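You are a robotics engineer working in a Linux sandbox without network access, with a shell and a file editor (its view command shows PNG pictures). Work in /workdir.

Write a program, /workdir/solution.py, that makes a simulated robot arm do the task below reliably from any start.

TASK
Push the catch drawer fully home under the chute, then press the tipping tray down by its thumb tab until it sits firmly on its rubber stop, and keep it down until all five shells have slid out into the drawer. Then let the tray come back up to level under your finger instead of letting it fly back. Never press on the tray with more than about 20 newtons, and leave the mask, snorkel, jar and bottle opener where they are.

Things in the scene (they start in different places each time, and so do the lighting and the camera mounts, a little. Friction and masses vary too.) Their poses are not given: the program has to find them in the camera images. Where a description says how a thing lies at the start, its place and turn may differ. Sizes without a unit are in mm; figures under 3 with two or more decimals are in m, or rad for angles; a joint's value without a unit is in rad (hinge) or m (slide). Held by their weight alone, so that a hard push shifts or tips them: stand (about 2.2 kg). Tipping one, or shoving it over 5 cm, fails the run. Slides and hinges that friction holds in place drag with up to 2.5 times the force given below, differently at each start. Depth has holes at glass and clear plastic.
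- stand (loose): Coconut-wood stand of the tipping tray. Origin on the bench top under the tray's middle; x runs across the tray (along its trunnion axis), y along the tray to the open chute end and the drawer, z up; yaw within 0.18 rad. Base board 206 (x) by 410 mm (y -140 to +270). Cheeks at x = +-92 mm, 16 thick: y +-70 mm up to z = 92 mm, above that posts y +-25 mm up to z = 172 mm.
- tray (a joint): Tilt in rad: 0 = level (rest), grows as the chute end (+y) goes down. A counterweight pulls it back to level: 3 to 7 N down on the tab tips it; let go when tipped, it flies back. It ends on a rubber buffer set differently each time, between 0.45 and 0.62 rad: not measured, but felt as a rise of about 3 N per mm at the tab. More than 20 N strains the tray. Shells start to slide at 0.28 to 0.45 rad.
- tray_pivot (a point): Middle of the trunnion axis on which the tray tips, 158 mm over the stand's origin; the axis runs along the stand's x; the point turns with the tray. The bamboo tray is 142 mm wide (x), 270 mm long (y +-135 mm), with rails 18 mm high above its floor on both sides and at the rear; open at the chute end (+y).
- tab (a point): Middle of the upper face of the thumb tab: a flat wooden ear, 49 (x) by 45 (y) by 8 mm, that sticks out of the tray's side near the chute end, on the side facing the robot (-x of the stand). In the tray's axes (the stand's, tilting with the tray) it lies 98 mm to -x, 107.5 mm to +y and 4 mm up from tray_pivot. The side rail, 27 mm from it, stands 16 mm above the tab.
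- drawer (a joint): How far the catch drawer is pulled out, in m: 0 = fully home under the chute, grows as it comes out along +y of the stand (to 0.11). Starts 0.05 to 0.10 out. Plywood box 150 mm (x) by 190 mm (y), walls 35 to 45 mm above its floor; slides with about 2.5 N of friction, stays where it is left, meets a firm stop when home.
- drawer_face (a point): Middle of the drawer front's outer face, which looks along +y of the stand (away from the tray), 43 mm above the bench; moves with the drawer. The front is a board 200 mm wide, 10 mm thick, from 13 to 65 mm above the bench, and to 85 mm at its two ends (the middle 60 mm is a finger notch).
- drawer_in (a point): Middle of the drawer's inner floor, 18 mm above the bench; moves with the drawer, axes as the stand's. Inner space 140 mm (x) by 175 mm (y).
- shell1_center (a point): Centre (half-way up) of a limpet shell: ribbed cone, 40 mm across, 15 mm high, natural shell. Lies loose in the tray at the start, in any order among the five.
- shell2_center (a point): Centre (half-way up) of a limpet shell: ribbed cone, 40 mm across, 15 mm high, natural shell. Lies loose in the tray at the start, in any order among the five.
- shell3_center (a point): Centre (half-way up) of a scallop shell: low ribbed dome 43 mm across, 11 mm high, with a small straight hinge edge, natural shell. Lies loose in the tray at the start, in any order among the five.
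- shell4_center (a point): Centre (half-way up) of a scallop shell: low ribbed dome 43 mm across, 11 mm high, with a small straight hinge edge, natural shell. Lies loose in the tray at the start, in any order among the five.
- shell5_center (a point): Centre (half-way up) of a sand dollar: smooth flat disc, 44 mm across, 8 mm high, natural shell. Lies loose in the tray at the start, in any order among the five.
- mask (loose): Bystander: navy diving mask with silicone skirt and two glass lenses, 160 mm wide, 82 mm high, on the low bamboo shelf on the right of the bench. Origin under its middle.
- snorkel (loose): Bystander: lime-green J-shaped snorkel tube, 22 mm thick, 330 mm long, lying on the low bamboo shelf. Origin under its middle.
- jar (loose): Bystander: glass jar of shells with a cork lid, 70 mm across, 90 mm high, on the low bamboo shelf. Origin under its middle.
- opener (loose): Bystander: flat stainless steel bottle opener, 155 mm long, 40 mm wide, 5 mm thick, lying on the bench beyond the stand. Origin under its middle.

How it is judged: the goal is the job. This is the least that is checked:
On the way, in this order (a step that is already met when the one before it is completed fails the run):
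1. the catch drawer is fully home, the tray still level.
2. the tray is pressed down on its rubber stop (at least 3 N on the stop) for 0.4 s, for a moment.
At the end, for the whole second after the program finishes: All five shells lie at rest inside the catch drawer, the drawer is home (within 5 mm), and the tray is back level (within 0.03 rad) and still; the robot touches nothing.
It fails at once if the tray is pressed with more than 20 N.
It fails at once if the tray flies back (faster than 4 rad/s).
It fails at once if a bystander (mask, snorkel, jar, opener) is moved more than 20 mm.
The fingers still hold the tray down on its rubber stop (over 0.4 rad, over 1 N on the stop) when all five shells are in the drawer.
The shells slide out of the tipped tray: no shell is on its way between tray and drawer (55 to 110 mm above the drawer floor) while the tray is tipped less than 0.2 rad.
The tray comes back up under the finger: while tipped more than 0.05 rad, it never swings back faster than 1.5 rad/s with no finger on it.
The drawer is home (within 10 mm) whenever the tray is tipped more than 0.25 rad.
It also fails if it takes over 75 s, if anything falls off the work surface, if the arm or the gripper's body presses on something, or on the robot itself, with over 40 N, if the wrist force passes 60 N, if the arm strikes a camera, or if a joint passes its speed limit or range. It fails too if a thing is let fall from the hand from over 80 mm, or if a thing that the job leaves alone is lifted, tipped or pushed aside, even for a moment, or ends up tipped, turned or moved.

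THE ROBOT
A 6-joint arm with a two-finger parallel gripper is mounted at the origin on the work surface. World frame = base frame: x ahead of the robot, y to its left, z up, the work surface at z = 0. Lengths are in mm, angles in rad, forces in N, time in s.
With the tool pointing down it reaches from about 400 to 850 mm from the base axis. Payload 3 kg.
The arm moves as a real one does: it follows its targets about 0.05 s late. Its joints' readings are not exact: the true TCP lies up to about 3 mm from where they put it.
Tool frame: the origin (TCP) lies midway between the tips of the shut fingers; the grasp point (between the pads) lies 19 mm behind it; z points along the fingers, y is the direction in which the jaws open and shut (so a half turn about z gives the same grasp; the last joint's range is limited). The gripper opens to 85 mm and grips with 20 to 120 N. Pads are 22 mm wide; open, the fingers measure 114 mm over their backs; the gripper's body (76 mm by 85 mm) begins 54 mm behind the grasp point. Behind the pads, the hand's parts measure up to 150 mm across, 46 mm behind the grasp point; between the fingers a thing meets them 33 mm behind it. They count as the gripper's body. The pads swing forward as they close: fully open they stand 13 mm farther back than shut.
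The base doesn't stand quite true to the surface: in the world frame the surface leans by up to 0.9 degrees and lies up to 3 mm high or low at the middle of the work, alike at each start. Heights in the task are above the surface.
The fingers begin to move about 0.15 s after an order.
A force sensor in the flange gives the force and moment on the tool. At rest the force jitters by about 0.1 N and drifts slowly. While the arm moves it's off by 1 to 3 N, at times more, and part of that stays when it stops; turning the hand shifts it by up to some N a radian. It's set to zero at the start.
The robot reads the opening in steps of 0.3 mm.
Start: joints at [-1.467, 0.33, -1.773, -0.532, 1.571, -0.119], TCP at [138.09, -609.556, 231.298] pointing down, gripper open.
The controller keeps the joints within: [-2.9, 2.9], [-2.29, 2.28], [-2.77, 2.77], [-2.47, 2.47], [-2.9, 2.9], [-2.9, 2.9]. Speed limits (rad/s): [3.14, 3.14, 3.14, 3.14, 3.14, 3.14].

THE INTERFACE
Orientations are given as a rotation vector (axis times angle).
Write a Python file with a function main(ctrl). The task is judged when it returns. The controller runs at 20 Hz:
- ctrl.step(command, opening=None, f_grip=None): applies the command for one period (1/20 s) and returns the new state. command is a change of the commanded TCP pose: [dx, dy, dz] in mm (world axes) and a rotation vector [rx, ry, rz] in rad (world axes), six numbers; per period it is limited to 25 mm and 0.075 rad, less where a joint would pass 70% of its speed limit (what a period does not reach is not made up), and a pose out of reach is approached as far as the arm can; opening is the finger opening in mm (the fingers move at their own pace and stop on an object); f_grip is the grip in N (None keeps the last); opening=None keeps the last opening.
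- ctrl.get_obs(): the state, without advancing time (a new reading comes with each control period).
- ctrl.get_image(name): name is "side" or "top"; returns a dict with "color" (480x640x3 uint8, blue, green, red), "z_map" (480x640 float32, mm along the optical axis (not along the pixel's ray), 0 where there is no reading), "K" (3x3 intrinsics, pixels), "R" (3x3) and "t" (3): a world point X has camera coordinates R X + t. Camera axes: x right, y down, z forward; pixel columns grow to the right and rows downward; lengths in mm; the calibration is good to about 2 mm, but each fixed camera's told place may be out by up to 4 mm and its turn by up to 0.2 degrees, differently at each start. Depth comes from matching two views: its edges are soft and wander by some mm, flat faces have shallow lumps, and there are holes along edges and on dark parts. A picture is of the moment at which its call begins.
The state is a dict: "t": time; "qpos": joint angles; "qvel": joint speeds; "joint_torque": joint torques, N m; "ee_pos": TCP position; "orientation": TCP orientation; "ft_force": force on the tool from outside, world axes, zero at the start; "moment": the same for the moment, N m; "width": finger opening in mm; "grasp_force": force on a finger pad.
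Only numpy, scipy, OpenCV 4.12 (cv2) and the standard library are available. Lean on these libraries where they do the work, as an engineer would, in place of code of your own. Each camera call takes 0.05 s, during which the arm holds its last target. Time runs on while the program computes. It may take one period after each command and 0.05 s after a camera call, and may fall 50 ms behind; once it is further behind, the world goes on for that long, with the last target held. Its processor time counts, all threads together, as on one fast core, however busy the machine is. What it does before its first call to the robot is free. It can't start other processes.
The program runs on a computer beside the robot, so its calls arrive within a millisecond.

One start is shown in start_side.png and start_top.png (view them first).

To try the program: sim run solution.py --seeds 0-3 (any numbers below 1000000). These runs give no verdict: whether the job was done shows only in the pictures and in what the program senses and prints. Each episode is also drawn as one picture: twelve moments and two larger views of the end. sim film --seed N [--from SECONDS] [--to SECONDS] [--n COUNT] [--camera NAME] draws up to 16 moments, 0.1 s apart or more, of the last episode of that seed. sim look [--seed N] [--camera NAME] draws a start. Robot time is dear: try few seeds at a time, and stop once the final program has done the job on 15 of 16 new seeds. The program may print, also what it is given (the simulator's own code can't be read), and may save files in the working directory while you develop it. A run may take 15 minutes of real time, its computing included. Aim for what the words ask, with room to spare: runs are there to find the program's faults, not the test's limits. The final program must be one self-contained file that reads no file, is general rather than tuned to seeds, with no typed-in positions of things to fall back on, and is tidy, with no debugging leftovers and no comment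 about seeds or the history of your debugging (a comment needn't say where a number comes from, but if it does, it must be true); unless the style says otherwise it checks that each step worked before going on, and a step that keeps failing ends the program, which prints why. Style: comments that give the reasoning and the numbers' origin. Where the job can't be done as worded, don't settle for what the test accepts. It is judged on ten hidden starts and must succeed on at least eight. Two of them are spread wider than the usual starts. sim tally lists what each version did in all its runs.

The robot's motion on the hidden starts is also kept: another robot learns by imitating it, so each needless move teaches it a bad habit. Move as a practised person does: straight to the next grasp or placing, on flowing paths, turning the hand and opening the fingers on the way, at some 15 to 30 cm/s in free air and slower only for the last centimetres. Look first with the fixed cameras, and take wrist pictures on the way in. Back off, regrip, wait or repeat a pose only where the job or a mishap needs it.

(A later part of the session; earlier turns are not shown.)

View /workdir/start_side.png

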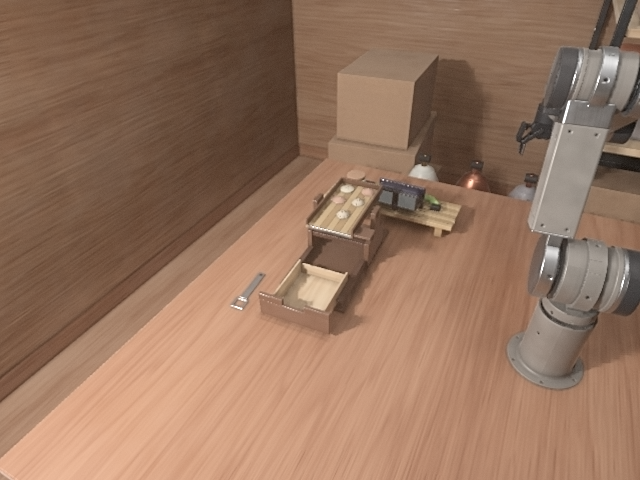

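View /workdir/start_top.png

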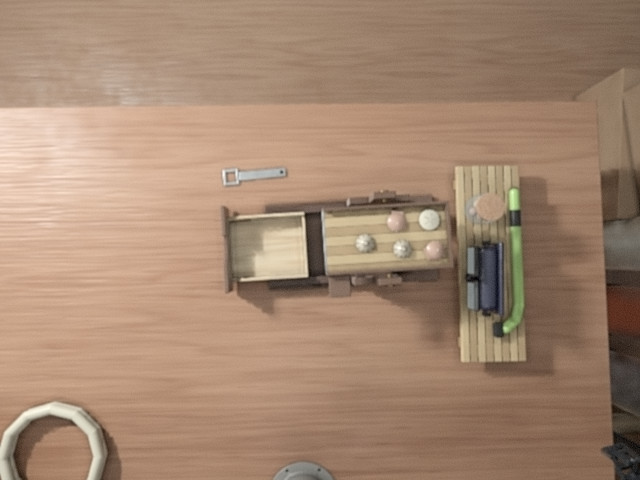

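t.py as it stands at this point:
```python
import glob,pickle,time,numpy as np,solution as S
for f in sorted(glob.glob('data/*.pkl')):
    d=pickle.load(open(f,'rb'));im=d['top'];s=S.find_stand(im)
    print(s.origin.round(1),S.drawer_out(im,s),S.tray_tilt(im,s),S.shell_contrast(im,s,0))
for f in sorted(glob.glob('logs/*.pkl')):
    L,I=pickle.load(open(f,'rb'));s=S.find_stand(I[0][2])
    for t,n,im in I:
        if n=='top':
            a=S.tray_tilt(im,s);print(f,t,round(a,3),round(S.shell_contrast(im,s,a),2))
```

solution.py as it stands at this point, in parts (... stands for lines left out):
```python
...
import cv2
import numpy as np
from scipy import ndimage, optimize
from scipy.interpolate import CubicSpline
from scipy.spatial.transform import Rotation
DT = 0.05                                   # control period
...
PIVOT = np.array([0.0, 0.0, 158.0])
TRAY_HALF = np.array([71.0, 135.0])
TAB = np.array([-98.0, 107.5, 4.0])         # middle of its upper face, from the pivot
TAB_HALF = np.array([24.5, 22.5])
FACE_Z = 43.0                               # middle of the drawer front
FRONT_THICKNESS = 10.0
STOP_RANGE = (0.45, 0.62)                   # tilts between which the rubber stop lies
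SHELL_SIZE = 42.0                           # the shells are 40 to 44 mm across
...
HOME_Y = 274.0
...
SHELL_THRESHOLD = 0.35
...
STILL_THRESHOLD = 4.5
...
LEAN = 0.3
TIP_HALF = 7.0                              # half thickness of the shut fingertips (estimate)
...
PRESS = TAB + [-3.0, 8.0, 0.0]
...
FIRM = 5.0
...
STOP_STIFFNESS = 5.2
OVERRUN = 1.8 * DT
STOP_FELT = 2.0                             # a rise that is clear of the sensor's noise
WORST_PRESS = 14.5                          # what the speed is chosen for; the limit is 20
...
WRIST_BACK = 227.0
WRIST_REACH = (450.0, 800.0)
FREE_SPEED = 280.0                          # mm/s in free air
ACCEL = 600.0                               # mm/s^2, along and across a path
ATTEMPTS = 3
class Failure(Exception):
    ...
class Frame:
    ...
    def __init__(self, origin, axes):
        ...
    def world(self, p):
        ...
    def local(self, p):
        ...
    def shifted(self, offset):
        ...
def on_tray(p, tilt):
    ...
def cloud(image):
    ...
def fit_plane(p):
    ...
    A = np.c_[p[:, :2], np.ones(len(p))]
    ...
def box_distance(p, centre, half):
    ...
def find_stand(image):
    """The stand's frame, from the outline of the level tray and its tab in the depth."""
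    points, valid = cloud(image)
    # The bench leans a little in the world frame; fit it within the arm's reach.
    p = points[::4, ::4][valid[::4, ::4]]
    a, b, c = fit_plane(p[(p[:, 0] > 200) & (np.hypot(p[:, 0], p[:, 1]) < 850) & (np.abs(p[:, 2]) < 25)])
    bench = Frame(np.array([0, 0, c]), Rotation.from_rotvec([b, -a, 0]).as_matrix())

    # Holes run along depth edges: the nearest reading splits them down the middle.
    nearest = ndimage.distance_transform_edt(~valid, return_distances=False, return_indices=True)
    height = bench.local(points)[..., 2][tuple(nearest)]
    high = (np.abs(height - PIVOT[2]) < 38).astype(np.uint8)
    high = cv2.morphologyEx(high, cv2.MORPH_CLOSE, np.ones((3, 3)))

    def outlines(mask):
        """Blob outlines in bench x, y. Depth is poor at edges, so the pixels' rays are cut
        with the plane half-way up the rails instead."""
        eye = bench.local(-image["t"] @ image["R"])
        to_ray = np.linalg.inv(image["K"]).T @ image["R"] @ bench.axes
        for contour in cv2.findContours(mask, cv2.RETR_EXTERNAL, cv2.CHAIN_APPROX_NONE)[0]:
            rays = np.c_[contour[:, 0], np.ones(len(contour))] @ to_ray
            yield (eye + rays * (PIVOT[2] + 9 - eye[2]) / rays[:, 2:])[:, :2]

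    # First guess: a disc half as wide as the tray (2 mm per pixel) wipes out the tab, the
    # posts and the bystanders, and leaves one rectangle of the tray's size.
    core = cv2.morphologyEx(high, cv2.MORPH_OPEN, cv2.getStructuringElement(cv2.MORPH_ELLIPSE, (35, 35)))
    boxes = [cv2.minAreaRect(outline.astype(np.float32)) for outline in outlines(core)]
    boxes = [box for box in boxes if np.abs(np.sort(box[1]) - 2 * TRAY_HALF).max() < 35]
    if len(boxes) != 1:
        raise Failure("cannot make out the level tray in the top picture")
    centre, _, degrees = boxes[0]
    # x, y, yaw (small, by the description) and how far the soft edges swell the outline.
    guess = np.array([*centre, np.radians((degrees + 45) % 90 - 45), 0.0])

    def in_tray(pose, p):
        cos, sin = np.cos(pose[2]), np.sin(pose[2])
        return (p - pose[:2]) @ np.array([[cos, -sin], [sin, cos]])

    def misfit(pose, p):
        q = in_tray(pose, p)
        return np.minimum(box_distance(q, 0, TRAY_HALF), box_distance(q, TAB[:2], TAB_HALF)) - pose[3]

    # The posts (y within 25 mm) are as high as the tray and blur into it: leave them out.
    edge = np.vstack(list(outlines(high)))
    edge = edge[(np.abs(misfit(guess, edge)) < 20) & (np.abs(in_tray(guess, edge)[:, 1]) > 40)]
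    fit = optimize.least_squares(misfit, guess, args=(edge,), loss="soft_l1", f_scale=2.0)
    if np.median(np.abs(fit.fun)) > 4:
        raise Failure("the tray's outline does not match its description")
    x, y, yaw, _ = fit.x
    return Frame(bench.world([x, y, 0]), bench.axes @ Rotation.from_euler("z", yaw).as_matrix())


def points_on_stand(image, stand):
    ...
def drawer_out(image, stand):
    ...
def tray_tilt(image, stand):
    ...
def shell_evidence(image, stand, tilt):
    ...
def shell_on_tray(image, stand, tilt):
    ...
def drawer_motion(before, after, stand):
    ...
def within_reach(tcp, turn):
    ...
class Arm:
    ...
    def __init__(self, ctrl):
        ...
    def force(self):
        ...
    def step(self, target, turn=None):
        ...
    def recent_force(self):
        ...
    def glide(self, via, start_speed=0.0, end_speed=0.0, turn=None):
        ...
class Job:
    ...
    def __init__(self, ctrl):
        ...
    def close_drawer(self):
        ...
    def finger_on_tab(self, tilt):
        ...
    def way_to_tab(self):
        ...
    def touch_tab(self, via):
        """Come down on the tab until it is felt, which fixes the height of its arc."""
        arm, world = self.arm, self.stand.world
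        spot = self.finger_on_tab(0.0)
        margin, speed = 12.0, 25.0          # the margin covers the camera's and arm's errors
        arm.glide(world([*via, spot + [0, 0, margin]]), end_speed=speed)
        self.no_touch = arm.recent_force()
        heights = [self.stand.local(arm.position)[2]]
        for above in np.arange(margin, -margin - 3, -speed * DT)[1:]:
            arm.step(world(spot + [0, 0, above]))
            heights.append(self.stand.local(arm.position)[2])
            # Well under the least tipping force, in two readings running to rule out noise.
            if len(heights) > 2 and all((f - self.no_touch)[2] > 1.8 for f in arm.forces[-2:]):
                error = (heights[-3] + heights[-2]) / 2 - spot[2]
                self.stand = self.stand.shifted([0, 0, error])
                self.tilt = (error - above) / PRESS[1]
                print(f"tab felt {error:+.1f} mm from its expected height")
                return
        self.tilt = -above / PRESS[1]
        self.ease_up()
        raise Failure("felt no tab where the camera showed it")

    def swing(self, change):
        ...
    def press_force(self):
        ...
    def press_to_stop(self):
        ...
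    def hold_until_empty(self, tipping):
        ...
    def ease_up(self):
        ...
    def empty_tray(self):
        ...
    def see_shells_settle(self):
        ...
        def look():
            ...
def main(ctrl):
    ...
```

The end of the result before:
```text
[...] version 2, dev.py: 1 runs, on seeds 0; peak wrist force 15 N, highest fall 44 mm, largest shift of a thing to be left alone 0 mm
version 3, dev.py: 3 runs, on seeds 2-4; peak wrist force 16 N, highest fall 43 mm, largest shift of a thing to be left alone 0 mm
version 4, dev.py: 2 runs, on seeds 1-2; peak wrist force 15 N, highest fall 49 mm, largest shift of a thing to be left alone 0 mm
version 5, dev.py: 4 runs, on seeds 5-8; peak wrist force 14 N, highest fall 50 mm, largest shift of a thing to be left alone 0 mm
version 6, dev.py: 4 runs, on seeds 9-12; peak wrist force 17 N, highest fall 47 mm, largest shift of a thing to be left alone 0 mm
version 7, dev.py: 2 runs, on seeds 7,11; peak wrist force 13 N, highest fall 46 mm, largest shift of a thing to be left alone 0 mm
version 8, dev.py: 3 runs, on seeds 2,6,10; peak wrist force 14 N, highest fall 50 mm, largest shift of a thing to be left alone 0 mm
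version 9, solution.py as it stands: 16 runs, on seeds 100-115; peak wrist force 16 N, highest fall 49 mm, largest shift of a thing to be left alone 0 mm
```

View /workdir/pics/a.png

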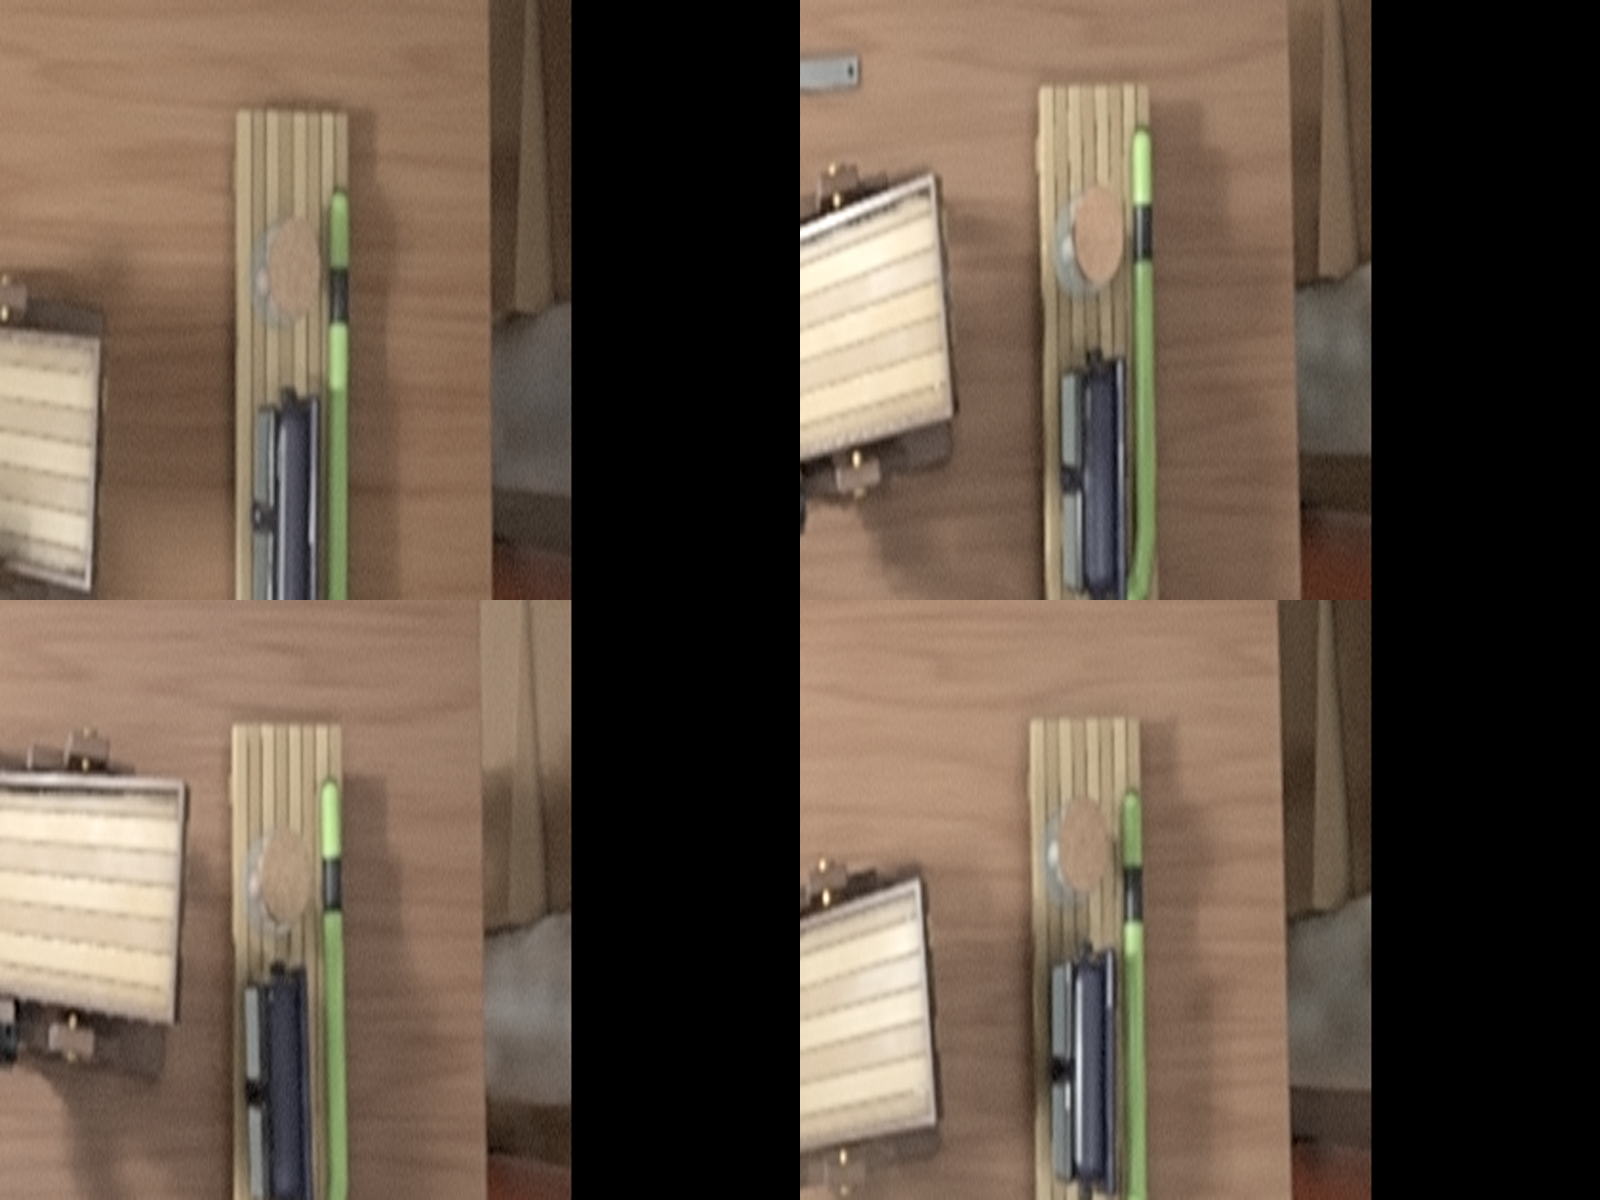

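```bash
cd /workdir; python3 - <<'E'
import glob,pickle,numpy as np,solution as S,cv2,os
from scipy import ndimage
T=[]
for k in(102,103,114,115):
    a=cv2.imread(sorted(glob.glob('pics/part_*%d*.png'%k))[-1]);T.append(cv2.resize(a[160:310,170:340],(680,600),interpolation=cv2.INTER_CUBIC))
f=max(glob.glob('data/*.pkl'),key=os.path.getmtime);im=pickle.load(open(f,'rb'))['top'];s=S.find_stand(im)
P,ok=S.cloud(im);n=ndimage.distance_transform_edt(~ok,return_distances=False,return_indices=True);h=s.local(P)[...,2][tuple(n)]
m=np.dstack([(abs(h-158)<38),(abs(h-163)<25),(abs(h-163)<25)]).astype('u1')*255
g=lambda a:cv2.resize(a[130:330,300:530],(680,600),interpolation=cv2.INTER_NEAREST)
cv2.imwrite('pics/a.png',np.vstack([np.hstack(T[:2]+[g(im['color'])]),np.hstack(T[2:]+[g(m)])]))
E
```

View /workdir/pics/a.png

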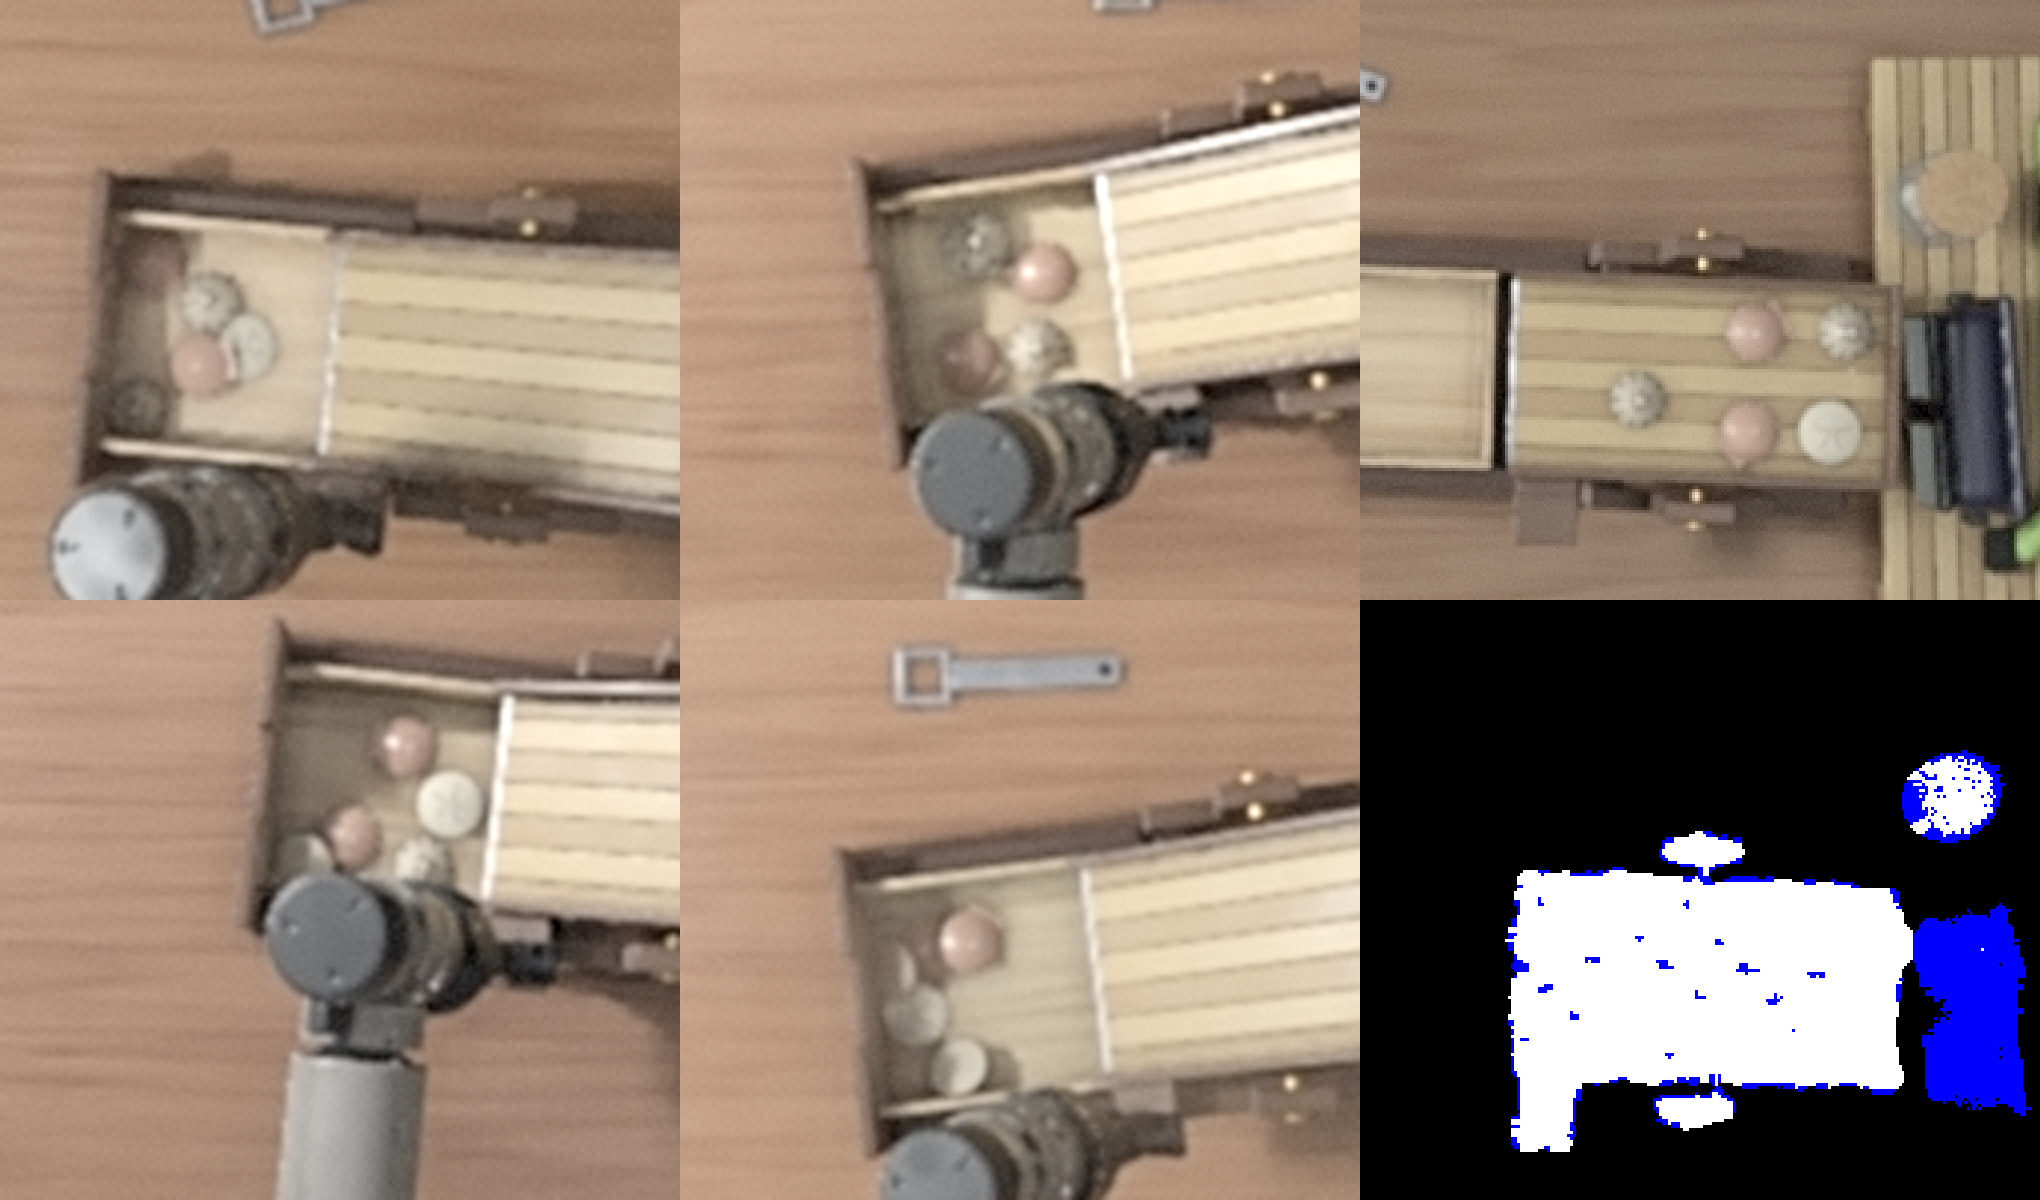

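```bash
cd /workdir; cp solution.py prev.py; python3 - <<'E'
s=open('solution.py').read()
s=s.replace('''    high = (np.abs(height - PIVOT[2]) < 38).astype(np.uint8)
    high = cv2.morphologyEx(high, cv2.MORPH_CLOSE, np.ones((3, 3)))
''','''    # From just under the tray's floor to over its rails. Mask and jar can stand right behind
    # the tray, but trial pictures put their tops at about 130 and 140 mm, below this band.
    high = (height > PIVOT[2] - 12) & (height < PIVOT[2] + 38)
    high = ndimage.binary_fill_holes(ndimage.binary_closing(high, np.ones((3, 3)))).astype(np.uint8)
''').replace("wipes out the tab, the\n    # posts and the bystanders, and leaves","wipes out the tab, the\n    # posts and any specks, and leaves")
s=s.replace("np.arange(margin, -margin - 3, -speed * DT)","np.arange(margin, -1.5 * margin, -speed * DT)")
open('solution.py','w').write(s)
E
python3 - <<'E'
import glob,pickle,numpy as np,solution as S,prev as O
ims=[pickle.load(open(f,'rb'))['top'] for f in sorted(glob.glob('data/*.pkl'))]+[pickle.load(open(f,'rb'))[1][0][2] for f in sorted(glob.glob('logs/*.pkl'))]
for im in ims:
    a,b=O.find_stand(im),S.find_stand(im);print(b.origin.round(),a.local(b.origin).round(1),round(b.axes[1,0]-a.axes[1,0],3),a.local(b.world(S.TAB)).round(1)[:2]-S.TAB[:2])
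E
rm prev.py
```

```text
[562. -87.   4.] [ 0.2 -1.4 -0. ] -0.004 [ 0.6 -1. ]
[ 611. -140.   -3.] [-0.2 -1.  -0. ] -0.003 [ 0.2 -0.7]
[602.  -9.  -1.] [ 1.2 -0.6  0. ] -0.003 [ 1.6 -0.3]
[543. -61.  -2.] [-0.  -1.5 -0. ] -0.003 [ 0.3 -1.2]
[ 511. -149.   -4.] [-0.3 -1.1  0. ] 0.001 [-0.5 -1.2]
[553.   7.   1.] [ 0.1 -1.   0. ] -0.001 [ 0.2 -1. ]
[ 536. -223.    2.] [ 0.3 -0.4 -0. ] 0.002 [ 0.1 -0.6]
[543. -61.  -2.] [-0.1 -1.8 -0. ] -0.003 [ 0.2 -1.4]
[ 496. -183.   -1.] [-0.2 -1.7 -0. ] -0.002 [ 0.1 -1.4]
[ 511. -149.   -5.] [-0.3 -1.  -0. ] -0.001 [-0.2 -0.9]
[484.  25.  -5.] [-0.5 -0.4 -0. ] 0.003 [-0.8 -0.7]
[550. -75.   4.] [ 0.2 -0.8 -0. ] -0.0 [ 0.2 -0.8]
[611. -51.  -4.] [ 0.3 -0.4  0. ] -0.0 [ 0.3 -0.4]
[553.   7.   1.] [ 0.5 -1.1  0. ] -0.002 [ 0.8 -0.9]
[562. -87.   4.] [-0.1 -1.3  0. ] -0.002 [ 0.1 -1.1]
[585. -94.  -6.] [ 0.2 -1.   0. ] -0.013 [1.6 0.2]
[ 611. -140.   -3.] [-0.1 -1.1  0. ] -0.003 [ 0.3 -0.8]
[ 502. -154.   -2.] [-0.4 -0.9  0. ] -0.012 [0.9 0.3]
[ 609. -175.   -6.] [ 0.7 -0.4  0. ] 0.001 [ 0.6 -0.5]
```

```bash
cd /workdir; sim run solution.py --seeds 200-215 | grep -v drawn | sed 's/peaks (.*limit)//'; sim tally | tail -1; python3 - <<'E'
import cv2,glob,numpy as np
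T=[]
for s in range(200,216):
    im=cv2.imread(sorted(glob.glob('pics/film_*_%d.png'%s))[-1])
    t=cv2.resize(im[810:1020,130:450],None,fx=1.55,fy=1.55,interpolation=cv2.INTER_CUBIC)
    cv2.putText(t,str(s),(5,25),0,.8,(0,255,255),2);T.append(t)
cv2.imwrite('pics/end0.png',np.vstack([np.hstack(T[i:i+4]) for i in range(0,16,4)]))
E
```

View /workdir/pics/end0.png

```text
seed 200: ran (13.3 s, 0.05 s of it while the program computed)
  : {'wrist_N': 12.61, 'joint_speed': 0.24}
  printed:
    drawer pushed in 75 mm to its stop, seen -0.7 mm from home
    tab felt +2.5 mm from its expected height
    held on the stop at 0.53 rad with 12.3 N (4.7 N of it to tip the tray) until it was bare
    tray bare and level (+0.007 rad), drawer home (-2.4 mm)
    shells seen at rest after 0.2 s
seed 201: ran (13.9 s)
  : {'wrist_N': 14.24, 'joint_speed': 0.24}
  printed:
    drawer pushed in 84 mm to its stop, seen +0.9 mm from home
    tab felt -1.7 mm from its expected height
    held on the stop at 0.54 rad with 13.3 N (4.0 N of it to tip the tray) until it was bare
    tray bare and level (+0.006 rad), drawer home (+0.1 mm)
    shells seen at rest after 0.2 s
seed 202: ran (13.2 s)
  : {'wrist_N': 13.51, 'joint_speed': 0.23}
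  printed:
    drawer pushed in 65 mm to its stop, seen -0.7 mm from home
    tab felt +2.0 mm from its expected height
    held on the stop at 0.55 rad with 12.3 N (4.4 N of it to tip the tray) until it was bare
    tray bare and level (+0.011 rad), drawer home (-0.8 mm)
    shells seen at rest after 0.2 s
seed 203: ran (15.67 s, 0.07 s of it while the program computed)
  : {'wrist_N': 11.55, 'joint_speed': 0.24}
  printed:
    drawer pushed in 66 mm to its stop, seen -1.2 mm from home
    tab felt -1.7 mm from its expected height
    held on the stop at 0.50 rad with 10.7 N (4.9 N of it to tip the tray) until it was bare
    tray bare and level (+0.006 rad), drawer home (-0.5 mm)
    shells seen at rest after 1.7 s
seed 204: ran (13.65 s)
  : {'wrist_N': 14.69, 'joint_speed': 0.24}
  printed:
    drawer pushed in 48 mm to its stop, seen -1.1 mm from home
    tab felt +2.3 mm from its expected height
    held on the stop at 0.59 rad with 14.1 N (4.9 N of it to tip the tray) until it was bare
    tray bare and level (+0.000 rad), drawer home (-1.0 mm)
    shells seen at rest after 0.2 s
seed 205: ran (14.2 s)
  : {'wrist_N': 13.79, 'joint_speed': 0.24}
  printed:
    drawer pushed in 71 mm to its stop, seen +2.4 mm from home
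    tab felt +3.8 mm from its expected height
    held on the stop at 0.59 rad with 13.0 N (4.9 N of it to tip the tray) until it was bare
    tray bare and level (+0.007 rad), drawer home (+2.6 mm)
    shells seen at rest after 0.5 s
seed 206: ran (14.5 s)
  : {'wrist_N': 14.09, 'joint_speed': 0.26}
  printed:
    drawer pushed in 94 mm to its stop, seen +1.1 mm from home
    tab felt -0.6 mm from its expected height
    held on the stop at 0.59 rad with 12.5 N (5.1 N of it to tip the tray) until it was bare
    tray bare and level (-0.002 rad), drawer home (-0.3 mm)
    shells seen at rest after 0.3 s
seed 207: ran (13.45 s)
  : {'wrist_N': 11.98, 'joint_speed': 0.24}
  printed:
    drawer pushed in 80 mm to its stop, seen +1.5 mm from home
    tab felt -0.2 mm from its expected height
    held on the stop at 0.52 rad with 11.0 N (5.5 N of it to tip the tray) until it was bare
    tray bare and level (+0.004 rad), drawer home (-0.3 mm)
    shells seen at rest after 0.2 s
seed 208: ran (13.3 s)
  : {'wrist_N': 12.35, 'joint_speed': 0.24}
  printed:
    drawer pushed in 78 mm to its stop, seen +1.8 mm from home
    tab felt +3.8 mm from its expected height
    held on the stop at 0.51 rad with 12.7 N (4.8 N of it to tip the tray) until it was bare
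    tray bare and level (+0.005 rad), drawer home (+1.6 mm)
    shells seen at rest after 0.2 s
seed 209: ran (12.9 s)
  : {'wrist_N': 11.79, 'joint_speed': 0.24}
  printed:
    drawer pushed in 57 mm to its stop, seen -0.1 mm from home
    tab felt -1.7 mm from its expected height
    held on the stop at 0.51 rad with 12.2 N (4.8 N of it to tip the tray) until it was bare
    tray bare and level (-0.004 rad), drawer home (+0.1 mm)
    shells seen at rest after 0.2 s
seed 210: ran (12.85 s)
  : {'wrist_N': 13.47, 'joint_speed': 0.24}
  printed:
    drawer pushed in 49 mm to its stop, seen -0.7 mm from home
    tab felt +3.4 mm from its expected height
    held on the stop at 0.54 rad with 12.9 N (5.2 N of it to tip the tray) until it was bare
    tray bare and level (+0.004 rad), drawer home (-1.4 mm)
    shells seen at rest after 0.4 s
seed 211: ran (13.4 s)
  : {'wrist_N': 13.92, 'joint_speed': 0.22}
  printed:
    drawer pushed in 66 mm to its stop, seen +1.3 mm from home
    tab felt -0.4 mm from its expected height
    held on the stop at 0.49 rad with 12.9 N (4.3 N of it to tip the tray) until it was bare
    tray bare and level (-0.003 rad), drawer home (-0.4 mm)
    shells seen at rest after 0.4 s
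seed 212: ran (14.5 s)
  : {'wrist_N': 12.27, 'joint_speed': 0.22}
  printed:
    drawer pushed in 56 mm to its stop, seen +0.0 mm from home
    tab felt +0.9 mm from its expected height
    held on the stop at 0.59 rad with 12.4 N (5.2 N of it to tip the tray) until it was bare
    tray bare and level (-0.001 rad), drawer home (-0.2 mm)
    shells seen at rest after 0.3 s
seed 213: ran (14.25 s)
  : {'wrist_N': 11.21, 'joint_speed': 0.23}
  printed:
    drawer pushed in 67 mm to its stop, seen -1.3 mm from home
    tab felt -6.8 mm from its expected height
    held on the stop at 0.50 rad with 10.5 N (5.4 N of it to tip the tray) until it was bare
    tray bare and level (-0.005 rad), drawer home (-1.1 mm)
    shells seen at rest after 0.3 s
seed 214: ran (17.0 s)
  : {'wrist_N': 11.01, 'joint_speed': 0.22}
  printed:
    drawer pushed in 72 mm to its stop, seen +0.6 mm from home
    tab felt +1.0 mm from its expected height
    held on the stop at 0.50 rad with 11.6 N (5.8 N of it to tip the tray) until it was bare
    tray bare and level (-0.002 rad), drawer home (-0.0 mm)
    shells seen at rest after 3.2 s
seed 215: ran (14.26 s, 0.06 s of it while the program computed)
  : {'wrist_N': 14.57, 'joint_speed': 0.26}
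  printed:
    drawer pushed in 75 mm to its stop, seen +0.0 mm from home
    tab felt -5.6 mm from its expected height
    held on the stop at 0.58 rad with 12.4 N (4.6 N of it to tip the tray) until it was bare
    tray bare and level (-0.001 rad), drawer home (-2.2 mm)
    shells seen at rest after 0.2 s
16 run
version 10, solution.py as it stands: 16 runs, on seeds 200-215; peak wrist force 15 N, highest fall 50 mm, largest shift of a thing to be left alone 0 mm
```

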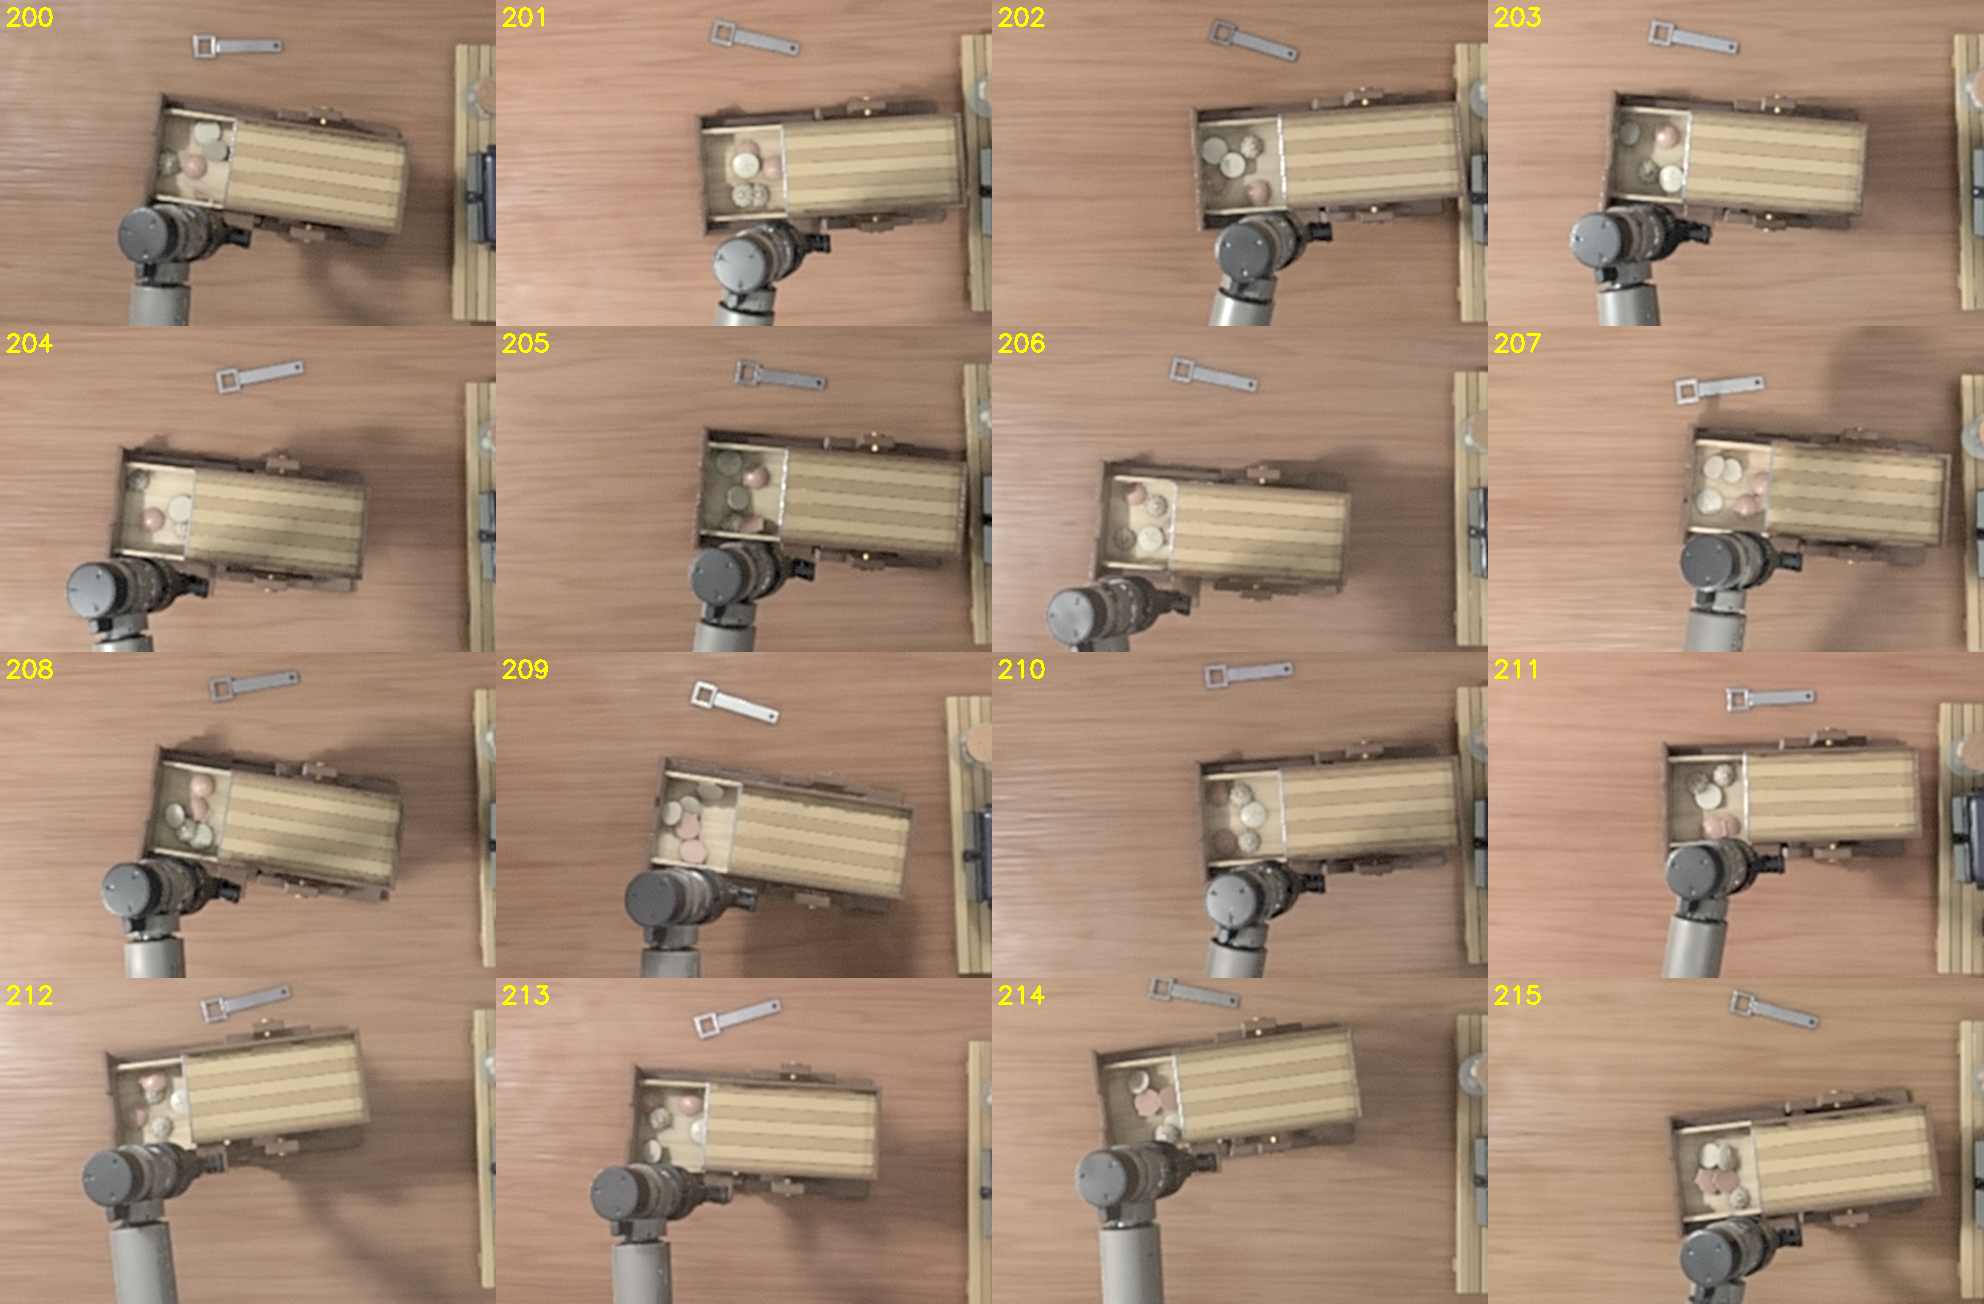

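```bash
cd /workdir; rm -rf data logs old __pycache__ o.txt; find . -maxdepth 1 -name '*.py' ! -name solution.py -delete; ls; sim tally | tail -1
```

```text
pics
solution.py
start_side.png
start_top.png
version 10, solution.py as it stands: 16 runs, on seeds 200-215; peak wrist force 15 N, highest fall 50 mm, largest shift of a thing to be left alone 0 mm
```

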